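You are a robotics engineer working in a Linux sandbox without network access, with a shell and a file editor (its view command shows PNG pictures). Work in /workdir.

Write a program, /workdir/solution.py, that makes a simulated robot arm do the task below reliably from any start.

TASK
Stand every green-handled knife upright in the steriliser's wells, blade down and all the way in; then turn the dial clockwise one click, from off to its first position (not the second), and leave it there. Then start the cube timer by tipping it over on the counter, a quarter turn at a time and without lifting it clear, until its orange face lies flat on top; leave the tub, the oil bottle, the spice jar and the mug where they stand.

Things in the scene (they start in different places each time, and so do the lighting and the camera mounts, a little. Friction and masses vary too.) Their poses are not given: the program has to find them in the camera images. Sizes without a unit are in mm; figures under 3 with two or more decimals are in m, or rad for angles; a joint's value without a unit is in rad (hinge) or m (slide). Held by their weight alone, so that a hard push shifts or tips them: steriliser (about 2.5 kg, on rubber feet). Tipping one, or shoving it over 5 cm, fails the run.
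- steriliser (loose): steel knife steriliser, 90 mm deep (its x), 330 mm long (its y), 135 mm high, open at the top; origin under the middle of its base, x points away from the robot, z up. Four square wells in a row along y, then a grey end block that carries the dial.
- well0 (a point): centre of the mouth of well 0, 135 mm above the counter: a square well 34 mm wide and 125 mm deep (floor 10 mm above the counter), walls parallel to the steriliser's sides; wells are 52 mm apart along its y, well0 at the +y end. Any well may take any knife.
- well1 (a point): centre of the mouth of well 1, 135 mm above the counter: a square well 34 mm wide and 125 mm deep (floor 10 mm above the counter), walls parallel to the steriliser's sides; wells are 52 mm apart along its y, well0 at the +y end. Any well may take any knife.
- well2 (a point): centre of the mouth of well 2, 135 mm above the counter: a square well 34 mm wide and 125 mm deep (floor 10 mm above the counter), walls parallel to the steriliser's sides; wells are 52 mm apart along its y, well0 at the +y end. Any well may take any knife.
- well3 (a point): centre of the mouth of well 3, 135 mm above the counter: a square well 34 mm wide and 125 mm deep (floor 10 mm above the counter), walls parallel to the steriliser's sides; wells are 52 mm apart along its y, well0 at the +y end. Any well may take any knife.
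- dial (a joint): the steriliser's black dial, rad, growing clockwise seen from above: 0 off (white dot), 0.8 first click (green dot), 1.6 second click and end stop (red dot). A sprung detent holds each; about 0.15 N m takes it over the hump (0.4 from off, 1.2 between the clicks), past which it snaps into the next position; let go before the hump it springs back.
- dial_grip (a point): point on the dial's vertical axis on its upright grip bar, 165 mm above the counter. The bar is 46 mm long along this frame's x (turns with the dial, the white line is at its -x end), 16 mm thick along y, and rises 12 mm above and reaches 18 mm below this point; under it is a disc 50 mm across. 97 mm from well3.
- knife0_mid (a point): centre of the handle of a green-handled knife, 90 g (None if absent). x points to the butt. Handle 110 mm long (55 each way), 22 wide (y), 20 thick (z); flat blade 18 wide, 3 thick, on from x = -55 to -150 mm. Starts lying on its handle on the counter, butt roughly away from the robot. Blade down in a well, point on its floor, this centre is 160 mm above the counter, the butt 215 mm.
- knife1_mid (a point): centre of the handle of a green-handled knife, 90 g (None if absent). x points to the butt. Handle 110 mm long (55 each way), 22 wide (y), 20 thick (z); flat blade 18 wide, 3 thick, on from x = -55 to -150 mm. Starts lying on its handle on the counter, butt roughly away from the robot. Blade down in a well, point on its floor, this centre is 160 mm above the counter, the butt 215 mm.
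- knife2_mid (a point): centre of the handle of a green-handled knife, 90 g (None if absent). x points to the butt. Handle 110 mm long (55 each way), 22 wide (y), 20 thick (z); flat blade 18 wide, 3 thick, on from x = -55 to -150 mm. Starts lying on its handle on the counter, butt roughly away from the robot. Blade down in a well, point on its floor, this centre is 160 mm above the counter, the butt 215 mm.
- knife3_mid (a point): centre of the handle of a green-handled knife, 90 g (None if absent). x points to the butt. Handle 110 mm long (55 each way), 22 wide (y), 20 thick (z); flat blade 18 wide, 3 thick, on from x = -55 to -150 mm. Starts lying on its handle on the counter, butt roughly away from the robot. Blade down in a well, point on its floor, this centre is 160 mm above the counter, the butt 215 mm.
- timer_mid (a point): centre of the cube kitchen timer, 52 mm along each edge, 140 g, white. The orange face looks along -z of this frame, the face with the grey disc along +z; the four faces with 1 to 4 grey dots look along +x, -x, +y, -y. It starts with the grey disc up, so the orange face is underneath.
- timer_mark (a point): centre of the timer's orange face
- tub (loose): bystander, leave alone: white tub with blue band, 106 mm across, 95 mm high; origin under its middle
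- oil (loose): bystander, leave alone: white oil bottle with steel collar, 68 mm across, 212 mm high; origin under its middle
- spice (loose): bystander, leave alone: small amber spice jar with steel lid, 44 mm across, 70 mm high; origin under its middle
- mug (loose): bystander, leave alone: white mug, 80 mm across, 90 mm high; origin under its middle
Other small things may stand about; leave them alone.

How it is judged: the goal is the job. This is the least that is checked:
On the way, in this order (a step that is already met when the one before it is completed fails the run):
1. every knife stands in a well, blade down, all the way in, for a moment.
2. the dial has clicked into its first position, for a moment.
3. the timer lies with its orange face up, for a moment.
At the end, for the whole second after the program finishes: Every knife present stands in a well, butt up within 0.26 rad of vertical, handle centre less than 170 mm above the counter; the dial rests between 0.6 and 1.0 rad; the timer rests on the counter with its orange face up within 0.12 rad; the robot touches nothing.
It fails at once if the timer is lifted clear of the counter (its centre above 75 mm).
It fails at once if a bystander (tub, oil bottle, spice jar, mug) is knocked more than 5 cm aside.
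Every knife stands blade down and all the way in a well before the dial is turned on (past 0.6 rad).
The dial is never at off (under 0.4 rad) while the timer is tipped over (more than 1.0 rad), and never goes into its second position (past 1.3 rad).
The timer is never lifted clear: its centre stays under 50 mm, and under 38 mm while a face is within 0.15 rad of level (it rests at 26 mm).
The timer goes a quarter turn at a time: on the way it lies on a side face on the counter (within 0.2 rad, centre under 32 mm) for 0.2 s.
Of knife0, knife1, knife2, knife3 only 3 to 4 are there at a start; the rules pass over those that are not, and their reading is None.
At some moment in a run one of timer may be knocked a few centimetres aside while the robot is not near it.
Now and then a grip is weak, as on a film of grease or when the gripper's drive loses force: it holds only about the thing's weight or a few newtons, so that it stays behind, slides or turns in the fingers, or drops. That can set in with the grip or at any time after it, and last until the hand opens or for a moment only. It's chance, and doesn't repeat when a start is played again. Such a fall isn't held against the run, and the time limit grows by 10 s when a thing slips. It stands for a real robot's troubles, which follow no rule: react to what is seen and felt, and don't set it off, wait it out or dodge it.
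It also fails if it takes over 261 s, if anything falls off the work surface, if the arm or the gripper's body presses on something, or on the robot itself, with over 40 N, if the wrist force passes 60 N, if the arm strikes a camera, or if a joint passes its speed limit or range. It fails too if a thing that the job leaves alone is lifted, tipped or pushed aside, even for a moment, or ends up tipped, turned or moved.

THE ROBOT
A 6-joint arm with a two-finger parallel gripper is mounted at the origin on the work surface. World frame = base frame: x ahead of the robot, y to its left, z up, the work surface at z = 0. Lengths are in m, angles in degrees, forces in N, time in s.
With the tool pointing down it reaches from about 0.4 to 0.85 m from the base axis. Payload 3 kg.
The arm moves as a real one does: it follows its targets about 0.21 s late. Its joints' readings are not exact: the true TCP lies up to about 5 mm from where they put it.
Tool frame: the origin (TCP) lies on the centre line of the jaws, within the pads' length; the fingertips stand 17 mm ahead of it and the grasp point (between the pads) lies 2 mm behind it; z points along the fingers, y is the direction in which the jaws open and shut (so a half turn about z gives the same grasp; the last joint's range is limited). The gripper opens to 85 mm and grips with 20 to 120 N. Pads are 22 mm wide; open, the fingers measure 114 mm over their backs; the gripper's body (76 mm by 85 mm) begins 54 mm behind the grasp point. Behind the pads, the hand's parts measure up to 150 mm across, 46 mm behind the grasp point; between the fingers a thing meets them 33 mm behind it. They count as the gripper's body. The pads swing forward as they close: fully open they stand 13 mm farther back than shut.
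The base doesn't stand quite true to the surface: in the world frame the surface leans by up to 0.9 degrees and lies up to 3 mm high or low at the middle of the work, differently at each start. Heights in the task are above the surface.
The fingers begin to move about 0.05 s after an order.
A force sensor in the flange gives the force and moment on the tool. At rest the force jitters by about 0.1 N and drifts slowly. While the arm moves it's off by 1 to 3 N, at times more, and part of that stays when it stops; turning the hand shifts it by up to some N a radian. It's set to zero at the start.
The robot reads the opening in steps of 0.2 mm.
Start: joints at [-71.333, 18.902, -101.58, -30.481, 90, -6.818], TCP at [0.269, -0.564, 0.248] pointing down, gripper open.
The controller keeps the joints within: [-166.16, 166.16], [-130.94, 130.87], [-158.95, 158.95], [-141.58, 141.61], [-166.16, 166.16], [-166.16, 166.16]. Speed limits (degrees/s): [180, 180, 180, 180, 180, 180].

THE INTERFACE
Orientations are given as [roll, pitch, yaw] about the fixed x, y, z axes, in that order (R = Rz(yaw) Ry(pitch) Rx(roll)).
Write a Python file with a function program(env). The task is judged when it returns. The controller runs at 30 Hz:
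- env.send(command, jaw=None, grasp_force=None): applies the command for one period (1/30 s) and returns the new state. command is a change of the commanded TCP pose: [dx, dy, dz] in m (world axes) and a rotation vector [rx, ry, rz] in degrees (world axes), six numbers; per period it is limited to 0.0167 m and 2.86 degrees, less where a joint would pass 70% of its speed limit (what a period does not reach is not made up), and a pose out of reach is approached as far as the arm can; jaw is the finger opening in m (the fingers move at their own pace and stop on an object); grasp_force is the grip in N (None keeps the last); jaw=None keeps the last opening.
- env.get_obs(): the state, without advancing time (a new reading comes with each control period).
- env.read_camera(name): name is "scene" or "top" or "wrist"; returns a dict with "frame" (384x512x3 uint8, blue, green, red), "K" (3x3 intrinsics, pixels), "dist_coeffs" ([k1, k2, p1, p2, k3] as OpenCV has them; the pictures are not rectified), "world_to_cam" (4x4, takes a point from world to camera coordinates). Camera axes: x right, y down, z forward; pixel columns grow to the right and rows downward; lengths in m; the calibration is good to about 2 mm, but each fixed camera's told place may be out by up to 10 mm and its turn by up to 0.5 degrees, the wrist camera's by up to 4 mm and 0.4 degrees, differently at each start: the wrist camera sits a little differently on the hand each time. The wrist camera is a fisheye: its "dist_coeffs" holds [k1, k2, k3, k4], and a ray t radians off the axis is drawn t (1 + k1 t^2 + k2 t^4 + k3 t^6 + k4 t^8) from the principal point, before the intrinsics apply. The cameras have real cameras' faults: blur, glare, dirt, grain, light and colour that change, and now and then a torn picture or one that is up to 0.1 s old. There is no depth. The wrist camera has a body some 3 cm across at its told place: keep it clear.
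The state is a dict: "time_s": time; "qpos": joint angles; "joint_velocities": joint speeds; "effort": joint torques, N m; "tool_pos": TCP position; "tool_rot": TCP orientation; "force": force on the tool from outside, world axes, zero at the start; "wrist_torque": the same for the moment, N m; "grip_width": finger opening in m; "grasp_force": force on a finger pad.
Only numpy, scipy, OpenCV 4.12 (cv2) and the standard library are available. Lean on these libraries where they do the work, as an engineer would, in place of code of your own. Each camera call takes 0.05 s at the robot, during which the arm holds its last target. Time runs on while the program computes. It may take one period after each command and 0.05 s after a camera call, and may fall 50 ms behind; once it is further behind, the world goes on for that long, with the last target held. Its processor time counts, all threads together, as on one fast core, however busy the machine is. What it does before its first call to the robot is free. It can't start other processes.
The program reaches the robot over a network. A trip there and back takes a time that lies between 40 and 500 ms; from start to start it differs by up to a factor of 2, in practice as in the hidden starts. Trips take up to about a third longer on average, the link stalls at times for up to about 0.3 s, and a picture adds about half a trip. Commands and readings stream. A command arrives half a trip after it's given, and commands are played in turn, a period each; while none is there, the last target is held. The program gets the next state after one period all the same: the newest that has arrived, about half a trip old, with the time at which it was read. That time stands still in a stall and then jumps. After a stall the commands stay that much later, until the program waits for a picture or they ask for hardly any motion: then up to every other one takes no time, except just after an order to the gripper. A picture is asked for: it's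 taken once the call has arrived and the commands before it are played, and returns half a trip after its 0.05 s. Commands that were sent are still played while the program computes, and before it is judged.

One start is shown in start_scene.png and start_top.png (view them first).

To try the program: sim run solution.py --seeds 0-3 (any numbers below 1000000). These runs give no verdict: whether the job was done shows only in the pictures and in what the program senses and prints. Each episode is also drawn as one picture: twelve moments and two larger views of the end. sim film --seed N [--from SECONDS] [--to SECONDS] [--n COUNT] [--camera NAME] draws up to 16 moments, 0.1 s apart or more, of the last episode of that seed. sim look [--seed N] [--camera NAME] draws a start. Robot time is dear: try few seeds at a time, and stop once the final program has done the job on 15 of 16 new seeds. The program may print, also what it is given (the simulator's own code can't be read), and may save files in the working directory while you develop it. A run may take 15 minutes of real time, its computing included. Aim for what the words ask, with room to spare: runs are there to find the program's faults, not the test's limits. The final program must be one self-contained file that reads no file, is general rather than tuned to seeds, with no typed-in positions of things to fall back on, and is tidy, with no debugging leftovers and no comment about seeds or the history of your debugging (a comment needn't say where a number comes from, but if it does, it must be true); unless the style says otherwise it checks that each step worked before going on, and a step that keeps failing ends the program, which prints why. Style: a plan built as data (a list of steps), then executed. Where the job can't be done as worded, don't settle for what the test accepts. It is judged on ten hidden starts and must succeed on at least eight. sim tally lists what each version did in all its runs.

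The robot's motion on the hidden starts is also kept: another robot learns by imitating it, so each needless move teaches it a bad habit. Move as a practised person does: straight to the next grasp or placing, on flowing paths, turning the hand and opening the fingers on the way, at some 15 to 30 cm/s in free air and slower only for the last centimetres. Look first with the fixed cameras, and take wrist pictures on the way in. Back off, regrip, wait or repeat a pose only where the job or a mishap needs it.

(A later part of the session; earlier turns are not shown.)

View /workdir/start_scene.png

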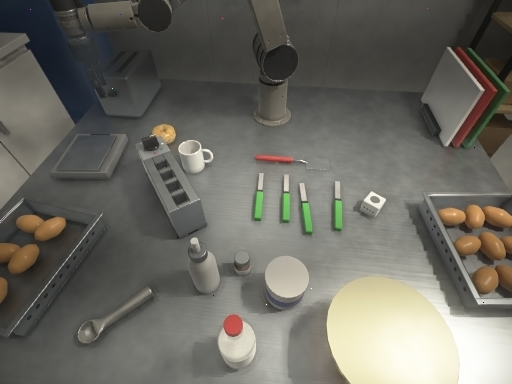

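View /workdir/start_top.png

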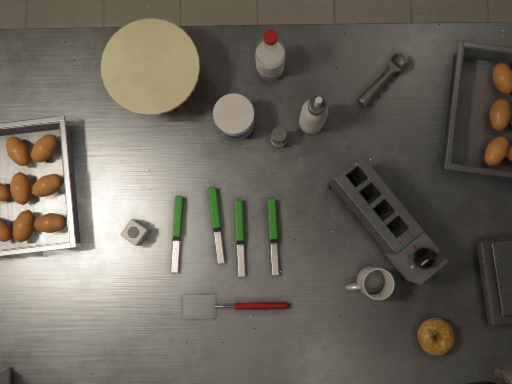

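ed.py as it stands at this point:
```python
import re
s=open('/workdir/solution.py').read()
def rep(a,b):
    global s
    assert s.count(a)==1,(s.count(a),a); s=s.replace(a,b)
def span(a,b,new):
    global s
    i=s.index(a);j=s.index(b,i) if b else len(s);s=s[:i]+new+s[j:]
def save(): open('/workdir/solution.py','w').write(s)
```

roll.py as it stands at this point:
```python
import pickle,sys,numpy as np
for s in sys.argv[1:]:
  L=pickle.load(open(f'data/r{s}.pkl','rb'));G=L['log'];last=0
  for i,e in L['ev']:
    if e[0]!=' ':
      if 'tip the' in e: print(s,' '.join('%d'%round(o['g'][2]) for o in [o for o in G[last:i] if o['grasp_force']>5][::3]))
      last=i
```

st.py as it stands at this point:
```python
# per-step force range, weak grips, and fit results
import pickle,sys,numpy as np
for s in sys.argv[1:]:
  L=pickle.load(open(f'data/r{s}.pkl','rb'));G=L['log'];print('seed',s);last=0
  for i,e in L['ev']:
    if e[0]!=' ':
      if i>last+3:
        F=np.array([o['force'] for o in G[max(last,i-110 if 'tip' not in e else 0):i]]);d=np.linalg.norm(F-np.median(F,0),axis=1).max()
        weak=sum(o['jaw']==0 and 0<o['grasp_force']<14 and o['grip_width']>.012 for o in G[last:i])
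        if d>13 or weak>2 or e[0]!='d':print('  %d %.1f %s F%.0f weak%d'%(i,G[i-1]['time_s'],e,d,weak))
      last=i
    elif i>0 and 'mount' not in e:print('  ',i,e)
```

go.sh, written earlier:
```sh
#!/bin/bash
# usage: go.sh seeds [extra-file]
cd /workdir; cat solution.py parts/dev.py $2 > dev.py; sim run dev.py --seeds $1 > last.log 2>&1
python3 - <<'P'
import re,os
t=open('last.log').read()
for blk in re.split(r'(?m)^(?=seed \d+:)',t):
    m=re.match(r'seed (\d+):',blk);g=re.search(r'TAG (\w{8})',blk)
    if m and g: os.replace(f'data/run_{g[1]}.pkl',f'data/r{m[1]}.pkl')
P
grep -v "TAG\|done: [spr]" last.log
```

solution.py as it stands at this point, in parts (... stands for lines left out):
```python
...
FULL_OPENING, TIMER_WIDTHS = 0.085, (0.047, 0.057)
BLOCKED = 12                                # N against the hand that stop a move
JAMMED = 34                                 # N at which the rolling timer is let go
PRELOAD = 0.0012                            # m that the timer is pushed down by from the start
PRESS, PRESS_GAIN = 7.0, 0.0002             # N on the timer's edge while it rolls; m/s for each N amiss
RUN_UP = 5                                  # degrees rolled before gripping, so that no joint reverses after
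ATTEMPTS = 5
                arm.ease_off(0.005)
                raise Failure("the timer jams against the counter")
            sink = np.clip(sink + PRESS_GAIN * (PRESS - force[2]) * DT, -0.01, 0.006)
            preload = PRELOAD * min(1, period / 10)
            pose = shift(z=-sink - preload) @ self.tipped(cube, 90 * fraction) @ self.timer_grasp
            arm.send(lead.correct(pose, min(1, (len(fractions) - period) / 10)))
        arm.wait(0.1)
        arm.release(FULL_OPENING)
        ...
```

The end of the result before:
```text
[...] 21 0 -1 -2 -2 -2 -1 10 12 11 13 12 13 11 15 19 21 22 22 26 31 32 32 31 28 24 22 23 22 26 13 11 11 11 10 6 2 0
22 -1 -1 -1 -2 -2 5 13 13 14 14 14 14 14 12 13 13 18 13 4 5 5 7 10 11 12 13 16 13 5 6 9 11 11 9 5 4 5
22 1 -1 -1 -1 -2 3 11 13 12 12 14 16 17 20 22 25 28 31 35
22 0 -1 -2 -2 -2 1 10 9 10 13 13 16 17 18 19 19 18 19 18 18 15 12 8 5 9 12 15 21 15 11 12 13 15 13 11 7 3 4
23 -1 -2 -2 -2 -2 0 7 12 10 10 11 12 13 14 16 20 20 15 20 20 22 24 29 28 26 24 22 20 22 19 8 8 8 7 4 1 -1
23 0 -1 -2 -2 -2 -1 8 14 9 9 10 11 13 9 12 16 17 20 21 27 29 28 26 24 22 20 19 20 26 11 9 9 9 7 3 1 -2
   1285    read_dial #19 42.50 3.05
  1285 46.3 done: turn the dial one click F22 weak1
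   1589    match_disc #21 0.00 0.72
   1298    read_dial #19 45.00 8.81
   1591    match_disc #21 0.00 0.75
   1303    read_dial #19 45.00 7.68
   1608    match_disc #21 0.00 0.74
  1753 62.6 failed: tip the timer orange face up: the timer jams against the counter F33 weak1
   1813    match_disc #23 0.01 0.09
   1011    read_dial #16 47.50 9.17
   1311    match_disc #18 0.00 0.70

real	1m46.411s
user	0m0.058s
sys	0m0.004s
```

```bash
cd /workdir; python3 - <<'E'
from ed import *
rep("PRELOAD = 0.0012  ","ARC_LOSS = 0.0016                           # m by which the lagging arm flattens the timer's arc\nPRELOAD = 0.0009  ")
rep("7.0, 0.0002 ","8.0, 0.0002 ")
rep("PRELOAD * min(1, period / 10)","PRELOAD * min(1, period / 4) - ARC_LOSS * np.sin(np.pi * fraction)")
rep("- period) / 10)","- period) / 7)")
save()
E
time ./go.sh 22-27; python3 roll.py $(seq 22 27); python3 st.py $(seq 22 27) | grep "disc\|fail\|dial"
```

```bash
cd /workdir; sed -n '/^class Arm/,$p' solution.py | head -330
```

```bash
cd /workdir; sed -n '/^class Arm/,$p' solution.py | tail -n +331
```

```text
seed 22: ran (67.24 s, 0.74 s of it while the program computed)
  peaks (forces smoothed over 0.04 s; joint_speed as a share of its limit): {'wrist_N': 29.49, 'joint_speed': 0.55}
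     65.8 the job is done
seed 23: ran (56.37 s, 0.72 s of it while the program computed)
  peaks (forces smoothed over 0.04 s; joint_speed as a share of its limit): {'wrist_N': 25.35, 'joint_speed': 0.55}
     54.9 the job is done
seed 24: ran (91.02 s, 1.58 s of it while the program computed)
  peaks (forces smoothed over 0.04 s; joint_speed as a share of its limit): {'wrist_N': 40.88, 'joint_speed': 0.56}
     57.2 failed: turn the dial one click: the wrist camera cannot make out the dial's white line
     64.0 failed: reach for the timer: the wrist camera cannot make out the timer
     69.9 failed: reach for the timer: the wrist camera cannot make out the timer
     87.2 failed: tip the timer orange face up: the timer jams against the counter
     89.3 the job is done
seed 25: ran (71.18 s, 0.97 s of it while the program computed)
  peaks (forces smoothed over 0.04 s; joint_speed as a share of its limit): {'wrist_N': 30.11, 'joint_speed': 0.56}
     69.7 the job is done
seed 26: ran (73.55 s, 1.17 s of it while the program computed)
  peaks (forces smoothed over 0.04 s; joint_speed as a share of its limit): {'wrist_N': 19.61, 'joint_speed': 0.56}
     36.0 failed: stand knife 4 in a well: the knife slipped out of the fingers
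     72.1 the job is done
seed 27: stopped at 49.92 s: the arm or the gripper's body pressed on something with over 40 N (gripper body on timer_c0) (49.92 s, 0.72 s of it while the program computed)
  peaks (forces smoothed over 0.04 s; joint_speed as a share of its limit): {'wrist_N': 31.77, 'joint_speed': 0.55}
6 run
22 -1 -2 -2 -2 -2 4 13 12 12 11 11 10 10 8 8 8 13 10 1 1 2 5 8 9 11 13 17 15 9 11 13 15 14 12 9 5 3
22 0 -2 -1 -2 -2 2 12 12 13 15 16 18 19 20 21 21 21 23 29 17 8 12 17 24 21 17 17 20 22 20 18 17 15 14 11 9 9
23 -1 -2 -2 -2 -2 -2 2 10 10 10 11 13 15 14 15 16 16 9 12 13 16 20 23 25 24 23 22 21 23 16 9 12 12 12 10 5 3
23 -1 -1 -2 -2 -2 -2 7 10 10 11 11 13 11 6 7 7 8 9 12 18 19 19 18 17 17 18 16 20 18 8 9 11 11 11 10 4 0
24 -1 -2 -3 -3 -3 -3 7 10 11 10 10 9 8 7 6 5 5 6 8 3 -2 0 2 5 7 9 15 11 5 8 9 8 8 8 9 7 4
24 -1 -2 -3 -3 -3 -2 3 9 9 8 9 10 11 11 15 16 18 22 22 25 28 31 35 39
25 1 -1 -2 -2 -1 -1 8 16 18 16 14 13 11 10 8 7 7 7 6 7 16 5 -2 -2 -1 8 10 12 12 13 13 12 12 11 10 6 6
25 -1 -1 -1 -1 -1 1 12 14 16 17 17 17 16 16 15 14 16 14 12 14 15 17 27 25 12 13 13 15 17 18 16 16 15 14 12 7 6
26 0 0 1 7 15 11 10 9 8 8 8 8 9 9 10 10 10 10 11 19 4 -1 1 1 3 5 5 6 6 6 7 6 3 3 6 3 4
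26 -1 -2 -2 -2 3 12 10 9 8 7 7 7 5 4 4 3 2 3 11 5 -2 -2 -2 -3 -2 -3 -2 0 1 2 2 3 2 1 3 5 4
27 0 1 1 0 0 1 0 -1 -2 -1 -1 -1 -1 -1 -1 -1 -1 0 -1 -1 -1 0 0 -1 -1 1 9 17 24 29 29 26 24 15 10
   1303    read_dial #19 45.00 7.64
   1608    match_disc #21 0.00 0.74
   1010    read_dial #16 47.50 9.14
   1310    match_disc #18 0.00 0.71
   1579    read_dial #25 47.50 0.72
   1579    read_dial #26 42.50 0.63
   1579    read_dial #27 42.50 0.62
  1579 57.2 failed: turn the dial one click: the wrist camera cannot make out the dial's white line F17 weak1
   1629    read_dial #31 45.00 4.34
   1629    read_dial #31 42.50 6.25
  1748 64.0 failed: reach for the timer: the wrist camera cannot make out the timer F3 weak0
  1904 69.9 failed: reach for the timer: the wrist camera cannot make out the timer F4 weak0
   2243    match_disc #44 0.00 0.67
  2400 87.2 failed: tip the timer orange face up: the timer jams against the counter F36 weak0
   1417    read_dial #21 45.00 5.86
  1417 51.2 done: turn the dial one click F16 weak1
   1719    match_disc #23 0.00 0.65
  991 36.0 failed: stand knife 4 in a well: the knife slipped out of the fingers F5 weak11
   1489    read_dial #23 42.50 7.83
   1789    match_disc #25 0.00 0.61
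   1027    read_dial #16 47.50 9.35
   1327    match_disc #18 0.00 0.30

real	4m3.224s
user	0m0.047s
sys	0m0.020s
```

```text
class Arm:
    """Streams poses to the robot and keeps what it senses."""

    def __init__(self, env):
        self.env = env
        self.state = env.get_obs()
        self.target = self.pose
        self.jaw, self.grip_force = None, 20
        self.history = [self.state]
        self.resting = [self.state]          # states with the hand still and touching nothing
        self.mount_fix = np.eye(4)

    @property
    def pose(self):
        pose = shift(*self.state["tool_pos"])
        pose[:3, :3] = self.rotation(self.state)
        return pose

    @property
    def width(self):
        return self.state["grip_width"]

    @staticmethod
    def rotation(state):
        return Rotation.from_euler("xyz", state["tool_rot"], degrees=True).as_matrix()

    def force(self, count=3):
        return np.mean([state["force"] for state in self.history[-count:]], axis=0)

    def force_gauge(self):
        """A function giving the force gained from now on, less what turning the hand adds."""
        design = np.vstack([np.c_[self.rotation(state), np.eye(3)] for state in self.resting])
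        bias = np.linalg.lstsq(design, np.ravel([state["force"] for state in self.resting]), rcond=0.02)[0][:3]
        zero = self.force(5) - self.rotation(self.state) @ bias
        return lambda: self.force() - self.rotation(self.state) @ bias - zero

    def send(self, pose):
        spin = Rotation.from_matrix(pose[:3, :3] @ self.target[:3, :3].T).as_rotvec(degrees=True)
        self.state = self.env.send(np.append(pose[:3, 3] - self.target[:3, 3], spin),
                                   jaw=self.jaw, grasp_force=self.grip_force)
        self.target = pose
        self.history.append(self.state)

    def move(self, legs, stop=None, jaw=None):
        """Follow the legs, setting the jaw once clear of the start. False if stop() cut it short."""
        start = self.target
        for pose in trajectory(start, legs):
            if jaw is not None and np.linalg.norm(self.state["tool_pos"] - start[:3, 3]) > 0.04:
                self.jaw = jaw
            self.send(pose)
            if stop and stop():
                return False
        if jaw is not None:
            self.jaw = jaw
        return True

    def ease_off(self, rise):
        """Take back the part of the commanded motion that the arm has not made, and rise a little."""
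        goal = shift(z=rise) @ self.pose
        count = 2 + int(np.linalg.norm((goal - self.target)[:3, 3]) / 0.01 + turn_between(goal, self.target) / 2)
        for pose in trace([self.target, goal], count):
            self.send(pose)

    def wait(self, seconds, until=None):
        for _ in range(round(seconds / DT)):
            self.send(self.target)
            if until and until():
                return True
        return False

    def arrived(self):
        return np.linalg.norm(self.state["tool_pos"] - self.target[:3, 3]) < 0.003

    def close(self, force, widths, what):
        """Grip, and check that something of the right width is between the pads."""
        def stopped():
            earlier = self.history[-3]
            return self.width < widths[0] or (self.state["grasp_force"] > 0.3 * force
                                              and self.state["time_s"] > earlier["time_s"]
                                              and abs(self.width - earlier["grip_width"]) < 0.0005)
        self.grip_force = force
        for opening in np.arange(self.jaw, widths[0], -CLOSING_SPEED * DT)[1:]:
            self.jaw = float(opening)
            self.send(self.target)
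        self.jaw = 0.0
        self.wait(1.5, stopped)
        if not widths[0] < self.width < widths[1]:
            raise Failure(f"the fingers closed to {1000 * self.width:.0f} mm, which is not {what}")

    def release(self, opening):
        self.jaw = opening
        self.wait(0.2)

    def look(self, name, settle=0.0):
        self.wait(settle)
        view = View(self.env.read_camera(name))
        if name == "wrist":
            view.pose = view.pose @ self.mount_fix
        return view


# ---------------------------------------------------------------- the job

KNIFE_FORCE, DIAL_FORCE, TIMER_FORCE = 20, 20, 21       # light grips, which give way if a thing snags
KNIFE_OPENING, KNIFE_WIDTHS = 0.042, (0.016, 0.027)
DIAL_OPENING, DIAL_WIDTHS = 0.036, (0.012, 0.021)
FULL_OPENING, TIMER_WIDTHS = 0.085, (0.047, 0.057)
BLOCKED = 12                                # N against the hand that stop a move
JAMMED = 34                                 # N at which the rolling timer is let go
ARC_LOSS = 0.0016                           # m by which the lagging arm flattens the timer's arc
PRELOAD = 0.0009                            # m that the timer is pushed down by from the start
PRESS, PRESS_GAIN = 8.0, 0.0002             # N on the timer's edge while it rolls; m/s for each N amiss
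RUN_UP = 5                                  # degrees rolled before gripping, so that no joint reverses after
ATTEMPTS = 5


class Job:
    """What is known about the scene, and the steps that act on it."""

    def __init__(self, env):
        self.arm = Arm(env)
        self.home = self.arm.target          # out of the fixed cameras' way
        self.camera_fix = {"top": np.eye(4), "scene": np.eye(4)}
        self.mount = self.steriliser = self.timer = None
        self.bystanders, self.trays = [], []
        self.counter_points = []
        self.lying = []                      # knives still to pick up
        self.knife_places = []               # where the knives lay at first
        self.taken_from = None               # where the knife in the hand lay
        self.filled = []                     # wells that hold a knife
        self.held = None                     # pose of the knife in the hand, in the tool frame
        self.dial_touched = self.dial_on = False
        self.turns_left = 2
        self.roll_heading = None
        self.timer_grasp = self.gauge = None
        self.way_out = None                  # the pose by which the hand leaves its present place
        self.unsure = False                  # whether the thing at hand has had a mishap
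        self.snags = 0

    # ---- knowledge

    def fixed_view(self, name):
        view = self.arm.look(name)
        view.pose = self.camera_fix[name] @ view.pose
        return view

    def wrist_fit(self, fit, least, what, settle=0.2):
        """Run fit(view) on a wrist picture, and on further ones if it fits badly."""
        for _ in range(3):
            result, quality = fit(self.arm.look("wrist", settle))
            if quality >= least:
                return result
        raise Failure(f"the wrist camera cannot make out {what}")

    def counter_height(self, point):
        """From a plane through the heights seen so far, drawn towards the level plane z = 0."""
        points = np.array(self.counter_points) - [*point[:2], 0]
        design = np.vstack([np.c_[points[:, :2], np.ones(len(points))], np.diag([0.2, 0.2, 0.35])])
        return np.linalg.lstsq(design, np.append(points[:, 2], np.zeros(3)))[0][2]

    def mouth(self, well):
        return self.steriliser @ shift(0, WELL_Y[well], RIM)

    def track_timer(self, view):
        """Follow the timer in a fixed camera's picture, in case it has been knocked aside."""
        timer, share = find_timer_near(view, self.timer, True)
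        if share > 0.85 and edge_score(view, view.tone, moved(timer, CUBE_DISC)) > 0.35:
            self.timer = timer

    def standing(self):
        return [self.mouth(well) @ upright(-WELL_DEPTH * Z, 0) for well in self.filled]

    def steriliser_circles(self):
        return [(*apply(self.steriliser, y * Y)[:2], 0.06) for y in np.linspace(-0.12, 0.12, 5)]

    def next_well(self):
        return min(set(range(len(WELL_Y))) - set(self.filled))

    # ---- planning

    def clearance(self, poses, held=None, passing=False, handles=()):
        """For each tool pose, the least room to things, with joint limits counted as distance."""
        poses = np.array(poses)
        joints, joint4, spare = solve_arm(poses)
        spheres = HAND_SPHERES
        if held is not None:
            knife = apply(held, np.outer([-TIP, -0.11, -0.07, 0.05], X))
            spheres = np.vstack([spheres, np.c_[knife, [(0.008, 2)] * len(knife)]])
        centres = spheres[:, :3] @ poses[:, :3, :3].transpose(0, 2, 1) + poses[:, None, :3, 3]
        q1 = np.radians(joints[:, 0])
        motor = np.c_[np.sin(q1), -np.cos(q1), 0 * q1]
        link = poses[:, :3, 3] - HAND * poses[:, :3, 2] - joint4
        arm = [joint4 + d * motor for d in (0, 0.06, 0.12)] + [joint4 + f * link for f in (0.33, 0.67)]
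        centres = np.concatenate([centres, np.stack(arm, axis=1)], axis=1)
        radii = np.append(spheres[:, 3], [0.052, 0.052, 0.055, 0.04, 0.04])
        weights = np.append(spheres[:, 4], np.ones(len(arm)))

        cylinders = self.bystanders + [(*apply(self.steriliser, DIAL_Y * Y)[:2], 0.025, DIAL_TOP)]
        if passing:
            cylinders += [(*pose[:2, 3], 0.025, 0.215) for pose in self.standing()]
        gaps = [np.stack([np.hypot(centres[..., 0] - x, centres[..., 1] - y) - r, centres[..., 2] - h], axis=-1)
                for x, y, r, h in cylinders]
        boxes = self.trays + [(self.steriliser @ shift(z=RIM / 2), STERILISER_HALF)]
        boxes += [(pose, HANDLE_HALF) for pose in handles]
        if passing or not self.dial_on:
            boxes.append((self.timer, CUBE_HALF))
        gaps += [np.abs(apply(inv(pose), centres)) - half for pose, half in boxes]
        distance = np.min([centres[..., 2]] + [np.linalg.norm(np.maximum(gap, 0), axis=-1)
                                               + np.minimum(gap.max(axis=-1), 0) for gap in gaps], axis=0)
        return np.min([(weights * (distance - radii)).min(axis=1), spare - 0.005,
                       0.002 * ((JOINT_RANGE - np.abs(joints)).min(axis=1) - 1),
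                       0.002 * (joints[:, 4] - 10)], axis=0)

    def risk(self, poses, **options):
        """0 with the full margin everywhere, 1 where something would just be touched."""
        return max(0.0, 1 - self.clearance(poses, **options).min() / MARGIN)

    def route(self, start, goal, held=None):
        """The shortest clear way through free air, as legs; it bows up or towards the base."""
        wanted = min(MARGIN, self.clearance([start, goal], held, passing=True).min() - 0.002)
        early, late = between(start, goal, [0.25, 0.75])
        options = []
        for rise_early, rise_late, inward in product(*[(0, 0.03, 0.07, 0.12, 0.2)] * 2, (0, 0.05, 0.1, -0.08)):
            corners = [start] + [shift(*(-inward * unit(pose[:2, 3])), rise) @ pose
                                 for pose, rise in ((early, rise_early), (late, rise_late))] + [goal]
            options.append((np.linalg.norm(np.diff(np.array(corners)[:, :3, 3], axis=0), axis=1).sum(), corners))
        best = (-np.inf, None)
        for _, corners in sorted(options, key=lambda option: option[0]):
            room = self.clearance(trace(corners, 10), held, passing=True).min()
            best = max(best, (room, corners), key=lambda option: option[0])
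            if room >= wanted:
                break
        if best[0] < min(wanted, 0.003) - 0.003:
            raise Failure("there is no clear way for the arm")
        return [(pose, FAST) for pose in best[1][1:]]

    def well_poses(self, well, yaw):
        """The knife above the well, with its shoulder near the mouth, and on the floor.

        It leans a little away from the hand and from the wells still to be filled, so that it
        comes to rest out of the way of the next knife.
        """
        blade = TIP - HANDLE_HALF[0]
        return [self.mouth(well) @ shift(-0.001, 0, blade - depth) @ turn(X, -1) @ turn(Y, 4) @ upright(-blade * Z, yaw)
                for depth in (-0.025, blade - 0.012, WELL_DEPTH - 0.003)]

    def plan_insertion(self, held, well):
        """The cost of the best way into a well for a knife held so, and its three tool poses."""
        if abs(held[1, 1]) < 0.98:           # gripped askew
            return np.inf, None
        options = []
        for yaw, cost in ((0, 0), (-5, 0.1), (-10, 0.3), (90, 0.6), (98, 0.7), (-90, 0.7), (180, 0.7)):
            poses = [pose @ inv(held) for pose in self.well_poses(well, yaw)]
            # Held too near its blade, it is let go a little early, to keep the hand off rim and neighbour.
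            lowest = self.mouth(well)[2, 3] + (0.052 if self.filled else 0.030)
            early = max(0, lowest - poses[2][2, 3])
            if early > 0.022:
                options.append((np.inf, poses))
                continue
            poses[2] = shift(z=min(early, 0.015)) @ poses[2]
            risk = self.risk(poses)
            options.append((cost + 2 * risk ** 2 if risk < 1 else np.inf, poses))
            if risk == 0:
                break
        return cheapest(options)

    def plan_grasp(self, knife, others):
        """The tool's pose in the knife's frame, or None if there is no room.

        The quarter turn that stands the knife up is shared: the hand leans over the butt at the
        counter, and the other way at the well.
        """
        options = []
        for roll, flip, tilt, along in product((0, 20, -20), (0, 180), (*range(-40, 20, 10), *range(20, 51, 5)),
                                               (-0.04, -0.02, 0.005, 0.015, 0.025, 0.04)):
            off_place = abs(along - 0.025) * (20 if self.filled else 5) + (along > 0.03)
            options.append((abs(tilt - 40) / 60 + off_place + flip / 360 + abs(roll) / 3, roll, flip, tilt, along))
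        best = (np.inf, None)
        for cost, roll, flip, tilt, along in sorted(options):
            if cost >= best[0]:
                break
            grasp = shift(x=along) @ turn(X, roll) @ shift(z=0.013) @ turn(Y, tilt) @ turn(Z, flip) @ lean(0)
            risk = self.risk([knife @ grasp, knife @ self.backed_off(grasp, 0.06)], handles=others)
            if risk < 0.75:
                insertion = np.inf if roll else self.plan_insertion(inv(grasp), self.next_well())[0]
                best = cheapest([best, (cost + 3 * risk ** 2 + min(insertion, 3), grasp)])
        return best[1]

    @staticmethod
    def backed_off(grasp, distance):
        """A grasp in the knife's frame, drawn back square to the knife and to the jaws."""
        return shift(*distance * unit(grasp[:3, 3] * [0, 1, 1])) @ grasp

    @staticmethod
    def tipped(cube, angle):
        """The cube's pose when tipped over its bottom edge on the +x side."""
        return cube @ shift(CUBE_HALF, 0, -CUBE_HALF) @ turn(Y, angle) @ shift(-CUBE_HALF, 0, CUBE_HALF)

    def to_free_space(self):
        """From the timer towards the part of the counter that the knives have left free."""
        return (np.mean(self.knife_places, axis=0) - self.timer)[:3, 3] * [1, 1, 0]

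    def plan_roll(self):
        """The timer's pose with x the way to roll it, and the tool's pose in that frame; None if cramped."""
        cubes = [self.timer @ turn(Z, 90 * k) for k in range(4)]
        if self.turns_left == 1:
            cubes = [max(cubes, key=lambda cube: cube[:3, 0] @ self.roll_heading)]
        options = [(np.inf, None)]
        for cube, tilt, flip in product(cubes, (45, 40, 50, 35, 55), (0, 180)):
            grasp = lean(tilt) @ shift(z=-0.008) @ turn(Z, flip)
            risk = self.risk([self.tipped(cube @ shift(2 * CUBE_HALF * k), angle) @ grasp
                              for k in range(self.turns_left) for angle in (-RUN_UP, 90)]
                             + [self.timer_viewpoint(cube, grasp)])
            if risk < 0.6:
                cost = (2 * risk + abs(tilt - 45) / 100 + turn_between(self.arm.target, cube @ grasp) / 150
                        + angle_between(cube[:3, 0], self.to_free_space()) / 90)
                options.append((cost, (cube, grasp)))
        return cheapest(options)[1]

    def timer_viewpoint(self, cube, grasp):
        return shift(z=0.04) @ self.tipped(cube, -RUN_UP) @ grasp @ shift(z=-0.07)

    def plan_slide(self):
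        """The tool's pose around the timer, and the move along the jaws' line that takes it into the open."""
        options = []
        for quarter, side in product(range(4), (1, -1)):
            tool = self.timer @ turn(Z, 90 * quarter) @ shift(z=0.004) @ lean(0)
            push = shift(*0.1 * side * tool[:3, 1])
            cost = (3 * self.risk([tool, push @ tool]) + turn_between(self.arm.target, tool) / 150
                    + angle_between(push[:3, 3], self.to_free_space()) / 40)
```

```text
            options.append((cost, (tool, push)))
        return cheapest(options)[1]

    # ---- steps

    def survey(self):
        """Find everything with the fixed cameras."""
        top, scene = self.arm.look("top"), self.arm.look("scene")
        self.steriliser, share = find_steriliser(top)
        from_scene, scene_share = find_steriliser(scene, self.steriliser)
        if share < 0.6 or scene_share < 0.5:
            raise Failure("the fixed cameras cannot make out the steriliser")
        self.camera_fix["scene"] = shift(*(self.steriliser - from_scene)[:3, 3])
        scene.pose = self.camera_fix["scene"] @ scene.pose
        self.timer, share = find_timer(top, scene, self.steriliser_circles())
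        if share < 0.5:
            raise Failure("the fixed cameras cannot make out the timer")
        self.lying = find_laid_knives(top, scene)
        if len(self.lying) < 3:
            raise Failure(f"only {len(self.lying)} knives are in sight")
        self.knife_places = list(self.lying)
        knives = [(*apply(pose, x * X)[:2], 0.02) for pose in self.lying for x in np.linspace(-TIP, 0.05, 6)]
        self.bystanders = find_bystanders(
            top, scene, self.steriliser_circles() + knives + [(*self.timer[:2, 3], 0.05)])
        self.trays = find_trays(top)

    def sight_wells(self):
        """On the way to the knives, place the wrist camera on the hand and the wells before it."""
        arm = self.arm
        first = arm.look("wrist")
        told = inv(arm.pose) @ first.pose
        self.travel(self.steriliser @ shift(-0.04, WELL_Y.mean(), RIM + 0.11) @ turn(Z, 25) @ lean(0), FULL_OPENING)
        view = arm.look("wrist", 0.2)
        tool = view.pose @ inv(told)
        mount = fit_mount([first, view], told)
        view.pose = tool @ mount
        steriliser, share = find_steriliser(view, self.steriliser)
        if share < 0.5:
            raise Failure("the wrist camera cannot make out the wells")
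        for name, fix in self.camera_fix.items():
            self.camera_fix[name] = shift(*(steriliser - self.steriliser)[:3, 3]) @ fix
        self.steriliser, self.mount, arm.mount_fix = steriliser, mount, inv(told) @ mount
        self.counter_points = [steriliser[:3, 3]]

    def pick_knife(self):
        self.lying.sort(key=lambda pose: np.linalg.norm((pose - self.steriliser)[:2, 3]) - 10 * pose[2, 3])
        for rough in self.lying:
            others = [pose for pose in self.lying if pose is not rough]
            flat = rough[2, 3] < HANDLE_HALF[2] + 0.001
            guess = shift(z=self.counter_height(rough[:3, 3]) + 0.002) @ rough if flat else rough
            if (grasp := self.plan_grasp(guess, others)) is not None:
                break
        else:
            raise Failure("the knife lies where the hand has no room to grip it")
        self.travel(guess @ self.backed_off(grasp, 0.06), KNIFE_OPENING)
        knife = self.wrist_fit(lambda view: fit_knife(view, guess, flat), 0.5, "the knife")
        self.unsure = all(np.linalg.norm((rough - place)[:3, 3]) > 0.025 or turn_between(rough, place) > 5
                          for place in self.knife_places)
        if flat:
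            knife = self.rest_on_counter(knife)
        # A small difference is the fixed cameras' error, which the knife's neighbours share.
        if np.linalg.norm((knife - guess)[:3, 3]) > 0.025 or angle_between(knife[:3, 0], guess[:3, 0]) > 6:
            self.unsure = True
            if (grasp := self.plan_grasp(knife, others)) is None:
                raise Failure("the knife lies where the hand has no room to grip it")
        fingertips = apply(knife @ grasp, list(product((-0.011, 0.011), (-0.022, 0.022), [0.017])))[:, 2].min()
        tool = shift(z=max(0, self.counter_height(knife[:3, 3]) + 0.002 - fingertips)) @ knife @ grasp
        self.way_out = knife @ self.backed_off(grasp, 0.06)
        self.approach([(knife @ self.backed_off(grasp, 0.03), NEAR), (tool, SLOW if flat else 2 * CREEP)])
        self.arm.close(KNIFE_FORCE, KNIFE_WIDTHS, "a knife's handle")
        self.unsure |= self.arm.width < 2 * HANDLE_HALF[1] - 0.0015      # it lies on its side
        self.lying, self.taken_from, self.held, self.way_out = others, rough, inv(tool) @ knife, None

    def rest_on_counter(self, knife):
        """One picture says little about distance: move the knife along its ray towards the counter."""
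        seen = knife[2, 3] - HANDLE_HALF[2]
        if not self.unsure:
            self.counter_points.append(knife[:3, 3] - HANDLE_HALF[2] * Z)
        ray = (knife - self.arm.target @ self.mount)[:3, 3]
        trust = 0.25 if self.unsure else 0.6
        return shift(*ray / ray[2] * (1 - trust) * (self.counter_height(knife[:3, 3]) - seen)) @ knife

    def stand_knife(self):
        arm, well = self.arm, self.next_well()
        cost, poses = self.plan_insertion(self.held, well)
        if cost < np.inf:
            self.carry(poses[0])
            self.check_hold()
            cost, poses = self.plan_insertion(self.held, well)
        if cost == np.inf:
            self.lay_knife()
            raise Failure("the knife had to be laid down for a better grip", understood=True)
        # After a snag, try a little to one side.
        aside = self.steriliser[:3, :2] @ [(0, 0), (-0.004, 0), (0.003, 0.003), (0.003, -0.003)][self.snags % 4]
        above, entering, seated = (shift(*aside) @ pose for pose in poses)
        if np.linalg.norm((above - arm.target)[:3, 3]) > 0.008 or turn_between(above, arm.target) > 0.5:
            self.carry(above)
            arm.wait(0.9)
        try:
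            self.approach([(shift(z=-0.008) @ above, NEAR), (entering, NEAR), (seated, CREEP if self.unsure else SLOW)],
                          lands=True)
            if self.knife_lost():
                raise Failure("the knife slipped out of the fingers")
            if self.sticks_out(arm.look("wrist"), arm.target @ self.held):
                raise Failure("the knife did not go all the way into the well")
        except Failure:
            self.snags, self.unsure = self.snags + 1, True
            raise
        arm.release(0.034)
        self.held, self.snags, self.way_out = None, 0, arm.target @ shift(z=-0.065)
        self.filled.append(well)

    def knife_lost(self):
        return self.arm.width < KNIFE_WIDTHS[0]

    def carry(self, goal):
        """Take the held knife to a tool pose, first lifting it clear of where it is."""
        start = self.arm.target
        knife = start @ self.held
        hanging = knife[2, 0] > 0.7
        rise = max(0, RIM + 0.025 - apply(knife, -TIP * X)[2]) if hanging else 0.04
        lifted = shift(z=rise) @ start
        if not self.arm.move([(lifted, 1.5 * NEAR)] + self.route(lifted, goal, self.held), self.knife_lost):
            raise Failure("the knife slipped out of the fingers")

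    def check_hold(self):
        """Measure how the knife sits in the hand, for it may have slid or turned."""
        if any(np.linalg.norm((pose - self.timer)[:2, 3]) < 0.2 for pose in self.lying[:1]):
            self.track_timer(self.fixed_view("scene"))
        wrist = self.arm.look("wrist")
        held, good = fit_held_knife(wrist, wrist.pose @ inv(self.mount), self.held)
        if good and turn_between(held, self.held) < 1.8 and np.linalg.norm((held - self.held)[:3, 3]) < 0.005:
            # Not worth turning the hand for: its joints stick when they reverse by so little.
            # What looks like a small slide is mostly a misjudged distance, as seen from here too.
            ray = apply(held, -HANDLE_HALF[0] * X) - self.mount[:3, 3]
            farther = 1.3 * (inv(self.held) @ held)[0, 3] * unit(ray)
            self.held = shift(*apply(held - self.held, -HANDLE_HALF[0] * X) + farther) @ self.held
            return
        self.unsure = True
        views = [self.arm.look("wrist", 0.2), self.fixed_view("scene")]
        if self.knife_lost():
            raise Failure("the knife slipped out of the fingers")
        tool = views[0].pose @ inv(self.mount)
        rough, merit = find_held_knife(views, tool, self.held)
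        held, good = fit_held_knife(views[0], tool, rough)
        if not good and merit < 0.45:
            raise Failure("the cameras cannot make out the knife in the hand")
        self.held = held if good else rough

    @staticmethod
    def sticks_out(view, knife):
        """Whether there is still handle beyond where the butt should be."""
        beyond = [(x, y, -HANDLE_HALF[2]) for x in (0.067, 0.071) for y in (-0.004, 0, 0.004)]
        side = np.sign(apply(inv(knife), view.pose[:3, 3])[2])
        return view.at(view.green, apply(knife, np.multiply(beyond, [1, 1, side]))).mean() > 3

    def lay_knife(self):
        """Lay a knife that cannot go into a well as it is held where it can be gripped anew."""
        arm = self.arm
        others = [pose[:2, 3] for pose in self.lying + [self.timer]]
        options = []
        for place, yaw in product(self.knife_places, (0, 30, -30, 60, -60, 90, -90, 120, -120)):
            spot = apply(place, -0.04 * X)
            knife = flat_pose([*spot[:2], self.counter_height(spot) + 0.017], yaw) @ shift(x=0.04)
            span = apply(knife, np.outer(np.linspace(-TIP, 0.055, 8), X))[:, None, :2]
            crowding = max(0, 0.07 - np.linalg.norm(span - others, axis=2).min()) / 0.02
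            risk = self.risk([knife @ inv(self.held)])
            if risk < 1:
                options.append((2 * risk + crowding + abs(yaw) / 120, knife))
        if not options:
            raise Failure("the knife can be neither stood in a well nor laid down as it is held")
        knife = cheapest(options)[1]
        down = knife @ inv(self.held)
        above = shift(z=0.05) @ down
        self.carry(above)
        self.approach([(down, SLOW)], lands=True)
        arm.release(KNIFE_OPENING)
        self.held, self.way_out = None, above
        self.lying.append(shift(z=HANDLE_HALF[2] - knife[2, 3]) @ knife)

    def turn_dial(self):
        arm = self.arm

        def grasp(angle):
            return self.steriliser @ shift(0, DIAL_Y, 0.172) @ turn(Z, -angle) @ lean(0)

        def reading(view):
            return read_dial(view, self.steriliser @ shift(0, DIAL_Y, DIAL_TOP))

        self.travel(shift(z=0.05) @ grasp(0), DIAL_OPENING)
        top, wrist = self.fixed_view("top"), arm.look("wrist", 0.1)
        if len(self.filled) < len(WELL_Y) and loose_handles(top, self.standing()):
            raise Failure("a knife is still not in a well")
        self.track_timer(top)
        outline = np.vstack([STERILISER_TOP, moved(shift(z=0.012), DIAL_DISC)])
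        steriliser, share = fit_edges([(wrist, wrist.tone, lambda eye: outline)],
                                      lambda p: self.steriliser @ shift(*p), [0.003, 0.003], (7, 4, 2))
        if share > 0.3:
            self.steriliser = steriliser
        angle = max(map(reading, (top, wrist)), key=lambda seen: seen[1])[0] if self.dial_touched else 0
        if angle < DIAL_CLICK / 2:
            self.way_out = shift(z=0.05) @ grasp(0)
            self.approach([(grasp(0), 1.5 * SLOW)])
            arm.close(DIAL_FORCE, DIAL_WIDTHS, "the dial's bar")
            self.dial_touched = True
            self.sweep(lambda fraction: grasp(fraction * (DIAL_CLICK + 2)), 1.1)
            arm.wait(0.2)
            arm.release(DIAL_OPENING)
            self.way_out = shift(z=0.05) @ arm.target
            angle = self.wrist_fit(reading, 0.8, "the dial's white line", settle=0)
        if abs(angle - DIAL_CLICK) > 15:
            raise Failure(f"the dial stands at {angle:.0f} degrees, not at its first click")
        self.dial_on = True

    def sight_timer(self):
        guess = shift(*self.timer[:2, 3], self.counter_height(self.timer[:3, 3]) + CUBE_HALF)
        self.timer = self.wrist_fit(lambda view: find_timer_near(view, guess, self.turns_left == 2),
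                                    0.42, "the timer")

    def reach_timer(self):
        """Bring the open hand around the timer, which may have been knocked aside meanwhile."""
        for _ in range(4):
            if (roll := self.plan_roll()) is None:
                self.slide_timer()
                continue
            self.travel(self.timer_viewpoint(*roll), FULL_OPENING)
            self.sight_timer()
            if (roll := self.plan_roll()) and turn_between(self.arm.target, self.timer_viewpoint(*roll)) < 25:
                self.timer, self.timer_grasp = roll
                tool = self.tipped(self.timer, -RUN_UP) @ self.timer_grasp
                self.gauge = self.approach([(shift(z=0.01) @ tool @ shift(z=-0.055), NEAR), (tool, 1.5 * SLOW)])
                return
        raise Failure("the hand has no room to tip the timer")

    def slide_timer(self):
        """Push the timer along the counter, loose between the fingers, to where it can be tipped."""
        self.travel(shift(z=0.08) @ self.plan_slide()[0] @ shift(x=-0.04), FULL_OPENING)
        self.sight_timer()
        tool, push = self.plan_slide()
        if self.risk([tool, push @ tool]) > 1:
            raise Failure("the hand has no room to get at the timer")
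        self.arm.jaw = 0.07
        self.approach([(shift(z=0.05) @ tool, NEAR), (tool, 1.5 * SLOW)])
        self.arm.jaw = 0.06
        self.timer = push @ self.timer
        self.approach([(push @ tool, 1.5 * SLOW)])
        self.arm.release(FULL_OPENING)
        self.way_out = shift(z=0.06) @ push @ tool

    def swing_back(self):
        """Swing the open hand back over the timer for the next quarter turn."""
        self.sweep(lambda f: self.tipped(self.timer, -RUN_UP * f) @ turn(Y, 90 * (1 - f)) @ self.timer_grasp
                   @ shift(z=-0.008 * np.sin(np.pi * f)), 2.0)
        if self.unsure:
            view = self.arm.look("wrist", 0.2)
            self.timer = max((self.timer @ shift(x, y) for x, y in product(np.arange(-0.014, 0.0141, 0.001),
                                                                           np.arange(-0.003, 0.0031, 0.001))),
                             key=lambda cube: edge_score(view, view.tone, moved(cube, CUBE_TOP)))

    def tip_timer(self):
        """Roll the timer a quarter turn over its bottom edge, keeping that edge pressed on the counter."""
        arm, cube, sink = self.arm, self.timer, 0.0
        came_from, arm.jaw = arm.target, 0.072
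        self.sweep(lambda fraction: self.tipped(cube, RUN_UP * (fraction - 1)) @ self.timer_grasp, 0.4)
        arm.close(TIMER_FORCE, TIMER_WIDTHS, "the timer")
        self.roll_heading, self.timer = cube[:3, 0], cube @ shift(x=2 * CUBE_HALF)
        lead, fractions = FrictionLead(came_from, arm.target), easing(3.4)
        for period, fraction in enumerate(fractions, 1):
            force = self.gauge()
            if arm.width < TIMER_WIDTHS[0]:
                raise Failure("the timer slipped out of the fingers")
            if np.linalg.norm(force) > JAMMED:
                arm.jaw = FULL_OPENING
                arm.ease_off(0.005)
                raise Failure("the timer jams against the counter")
            sink = np.clip(sink + PRESS_GAIN * (PRESS - force[2]) * DT, -0.01, 0.006)
            preload = PRELOAD * min(1, period / 4) - ARC_LOSS * np.sin(np.pi * fraction)
            pose = shift(z=-sink - preload) @ self.tipped(cube, 90 * fraction) @ self.timer_grasp
            arm.send(lead.correct(pose, min(1, (len(fractions) - period) / 7)))
        arm.wait(0.1)
        arm.release(FULL_OPENING)
        if self.turns_left == 2:
            offset = self.wrist_fit(lambda view: match_disc(view, self.tipped(cube, 90)),
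                                    0.3, "the grey disc on the timer's side", settle=0.1)
            self.unsure = offset > 0.0025
        else:
            arm.move([(arm.target @ shift(z=-0.05), NEAR),
                      (self.timer @ shift(z=0.13) @ turn(Y, 60) @ self.timer_grasp, FAST)])
            self.wrist_fit(lambda view: (None, shows_orange(view, self.timer, Z)), True, "the orange face on top")
        self.turns_left -= 1

    # ---- moves shared by the steps

    def travel(self, goal, jaw):
        """Leave the last place by its way out and go on through free air, in one motion."""
        start, legs = self.arm.target, []
        if self.way_out is not None:
            start, legs = self.way_out, [(self.way_out, 1.5 * NEAR)]
        legs += self.route(start, goal)
        self.way_out = None
        self.arm.move(legs, jaw=jaw)

    def approach(self, legs, lands=False):
        """Go the last stretch from rest, stopping if the hand runs into something.

        If it `lands` a thing, contact close to the goal is arrival. Returns the force gauge.
        """
        arm = self.arm
        arm.wait(3 * DT)
        arm.resting.append(arm.state)
        gauge = arm.force_gauge()

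        def blocked():
            return np.linalg.norm(gauge()) > BLOCKED

        if arm.move(legs, blocked):
            arm.wait(1.0 if lands else 0.1, lambda: arm.arrived() or blocked())
        if blocked():
            landed = lands and np.linalg.norm((arm.pose - legs[-1][0])[:3, 3]) < 0.009
            arm.ease_off(0.002 if landed else 0.005)
            if not landed:
                raise Failure("the hand ran into something on its way in")
        return gauge

    def sweep(self, pose_at, seconds):
        """Follow pose_at(0..1), easing in and out, and merging into it from the present target."""
        speeds = tukey(round(seconds / DT) + 2, 0.5)[1:-1]
        offset = (self.arm.target - pose_at(0))[:3, 3]
        for fraction in np.cumsum(speeds) / speeds.sum():
            self.arm.send(shift(*(offset * (1 - fraction) ** 12)) @ pose_at(fraction))

    # ---- taking stock after a mishap

    def recover(self):
        """Free the hand and look at how things stand, so that the plan can be made anew."""
        arm = self.arm
        just_lifted = self.held is not None and np.linalg.norm((arm.pose - self.taken_from)[:3, 3]) < 0.085
        arm.wait(1.0, arm.arrived)
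        if self.mount is None or (self.held is not None and not self.knife_lost()):
            arm.wait(0.3)
        elif just_lifted:
            self.lying.append(self.taken_from)
            self.held, arm.jaw = None, KNIFE_OPENING
        elif self.dial_on:
            self.review_timer()
        else:
            self.review_knives()

    def review_knives(self):
        arm, dropped = self.arm, self.held is not None
        self.held = None
        arm.release(DIAL_OPENING)
        if self.way_out is None and dropped and self.risk([arm.target], passing=True) > 0:
            self.way_out = arm.target @ shift(z=-0.065)
        # The arm may hide a knife: if one is missing, take it aside and look again.
        for aside in (None, self.home, turn(Z, 45) @ shift(0.5, 0, 0.28) @ lean(0)):
            if aside is not None:
                self.travel(aside, KNIFE_OPENING)
            top, scene = self.fixed_view("top"), self.fixed_view("scene")
            standing, caught = self.standing(), []
            if dropped and (fallen := find_in_well([top, scene], self.mouth(self.next_well()))) is not None:
                standing.append(fallen)
                if apply(inv(self.steriliser), fallen[:3, 3])[2] < 0.17:
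                    self.filled.append(self.next_well())
                    dropped, self.snags = False, 0
                else:
                    caught = [fallen]
            self.lying = caught + find_knives(top, scene, standing)
            self.lying = self.lying[:len(WELL_Y) - len(self.filled)]
            if len(self.lying) + len(self.filled) >= len(self.knife_places) and not (
                    aside is None and any(self.hidden(pose, view) for pose in self.lying for view in (top, scene))):
                self.track_timer(top)
                return
        raise Failure("a knife is nowhere to be seen")

    def hidden(self, knife, view):
        """Whether the hand or wrist is in the way of the camera's view of this knife's handle."""
        tool = self.arm.target
        wrist = apply(tool, -HAND * Z)
        parts = np.vstack([np.linspace(tool[:3, 3], wrist, 6), np.linspace(wrist, solve_arm(tool[None])[1][0], 6)])
        rays = unit(apply(knife, np.outer((-0.055, 0, 0.055), X)) - view.pose[:3, 3])
        return np.linalg.norm(np.cross(rays[:, None], parts - view.pose[:3, 3]), axis=2).min() < 0.04

    def review_timer(self):
        arm = self.arm
        arm.release(FULL_OPENING)
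        if arm.target[2, 3] < 0.08:
            self.way_out = shift(z=0.02) @ arm.target @ shift(z=-0.06)
        if self.roll_heading is None:
            self.travel(turn(Z, heading(self.timer[:, 3]) - 40) @ shift(0.5, 0, 0.28) @ lean(0), FULL_OPENING)
            arm.wait(0.3)
            self.timer, _ = find_timer(self.fixed_view("top"), self.fixed_view("scene"), self.steriliser_circles())
            return
        yaw = heading(arm.target[:, 1]) + 90
        self.travel(flat_pose([*self.timer[:2, 3], 0.15], yaw) @ shift(x=-0.07) @ lean(0), FULL_OPENING)
        guess = shift(*self.timer[:2, 3], self.counter_height(self.timer[:3, 3]) + CUBE_HALF)
        views = [arm.look("wrist", 0.3), self.fixed_view("scene")]
        cubes = [find_timer_near(view, guess, disc)[0] for view in views for disc in (True, False)]
        self.timer = max(cubes, key=lambda cube: sum(cube_score(view, cube, False) for view in views))
        if any(shows_orange(view, self.timer, Z) for view in views):
            self.turns_left = 0
        elif match_disc(views[0], self.timer)[1] > 0.4:
            self.turns_left = 2
        else:
            self.turns_left = 1
            for normal in (X, -X, Y, -Y):
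                if any(shows_orange(view, self.timer, normal) for view in views):
                    self.roll_heading = -self.timer[:3, :3] @ normal


# ---------------------------------------------------------------- the plan

class Step(NamedTuple):
    name: str
    run: Callable[[], None]


def make_plan(job):
    """The steps that are left, given what is known and what has been done."""
    if not job.knife_places:
        return [Step("survey the counter", job.survey)]
    plan, number = [], len(job.filled) + 1
    if job.mount is None:
        plan.append(Step("sight the wells", job.sight_wells))
    if job.held is not None:
        plan.append(Step(f"stand knife {number} in a well", job.stand_knife))
        number += 1
    for k in range(number, number + len(job.lying)):
        plan += [Step(f"pick up knife {k}", job.pick_knife), Step(f"stand knife {k} in a well", job.stand_knife)]
    if not job.dial_on:
        plan.append(Step("turn the dial one click", job.turn_dial))
    if job.turns_left:
        plan.append(Step("reach for the timer", job.reach_timer))
        if job.turns_left == 2:
            plan += [Step("tip the timer onto its side", job.tip_timer), Step("swing the hand back", job.swing_back)]
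        plan.append(Step("tip the timer orange face up", job.tip_timer))
    return plan


def execute(plan, job, failures):
    """Run the steps in turn. After one that fails, take stock and leave the rest to a new plan."""
    for step in plan:
        try:
            step.run()
        except Failure as failure:
            print(f"failed: {step.name}: {failure}")
            failures[step.name] += 1
            if failures[step.name] == ATTEMPTS:
                raise Failure(f"'{step.name}' has failed {ATTEMPTS} times") from failure
            if not failure.understood:
                job.recover()
            return
        print(f"done: {step.name}")


def program(env):
    job, failures = Job(env), Counter()
    try:
        while plan := make_plan(job):
            execute(plan, job, failures)
    except Failure as failure:
        print(f"giving up: {failure}")
    else:
        print("the job is done")
```

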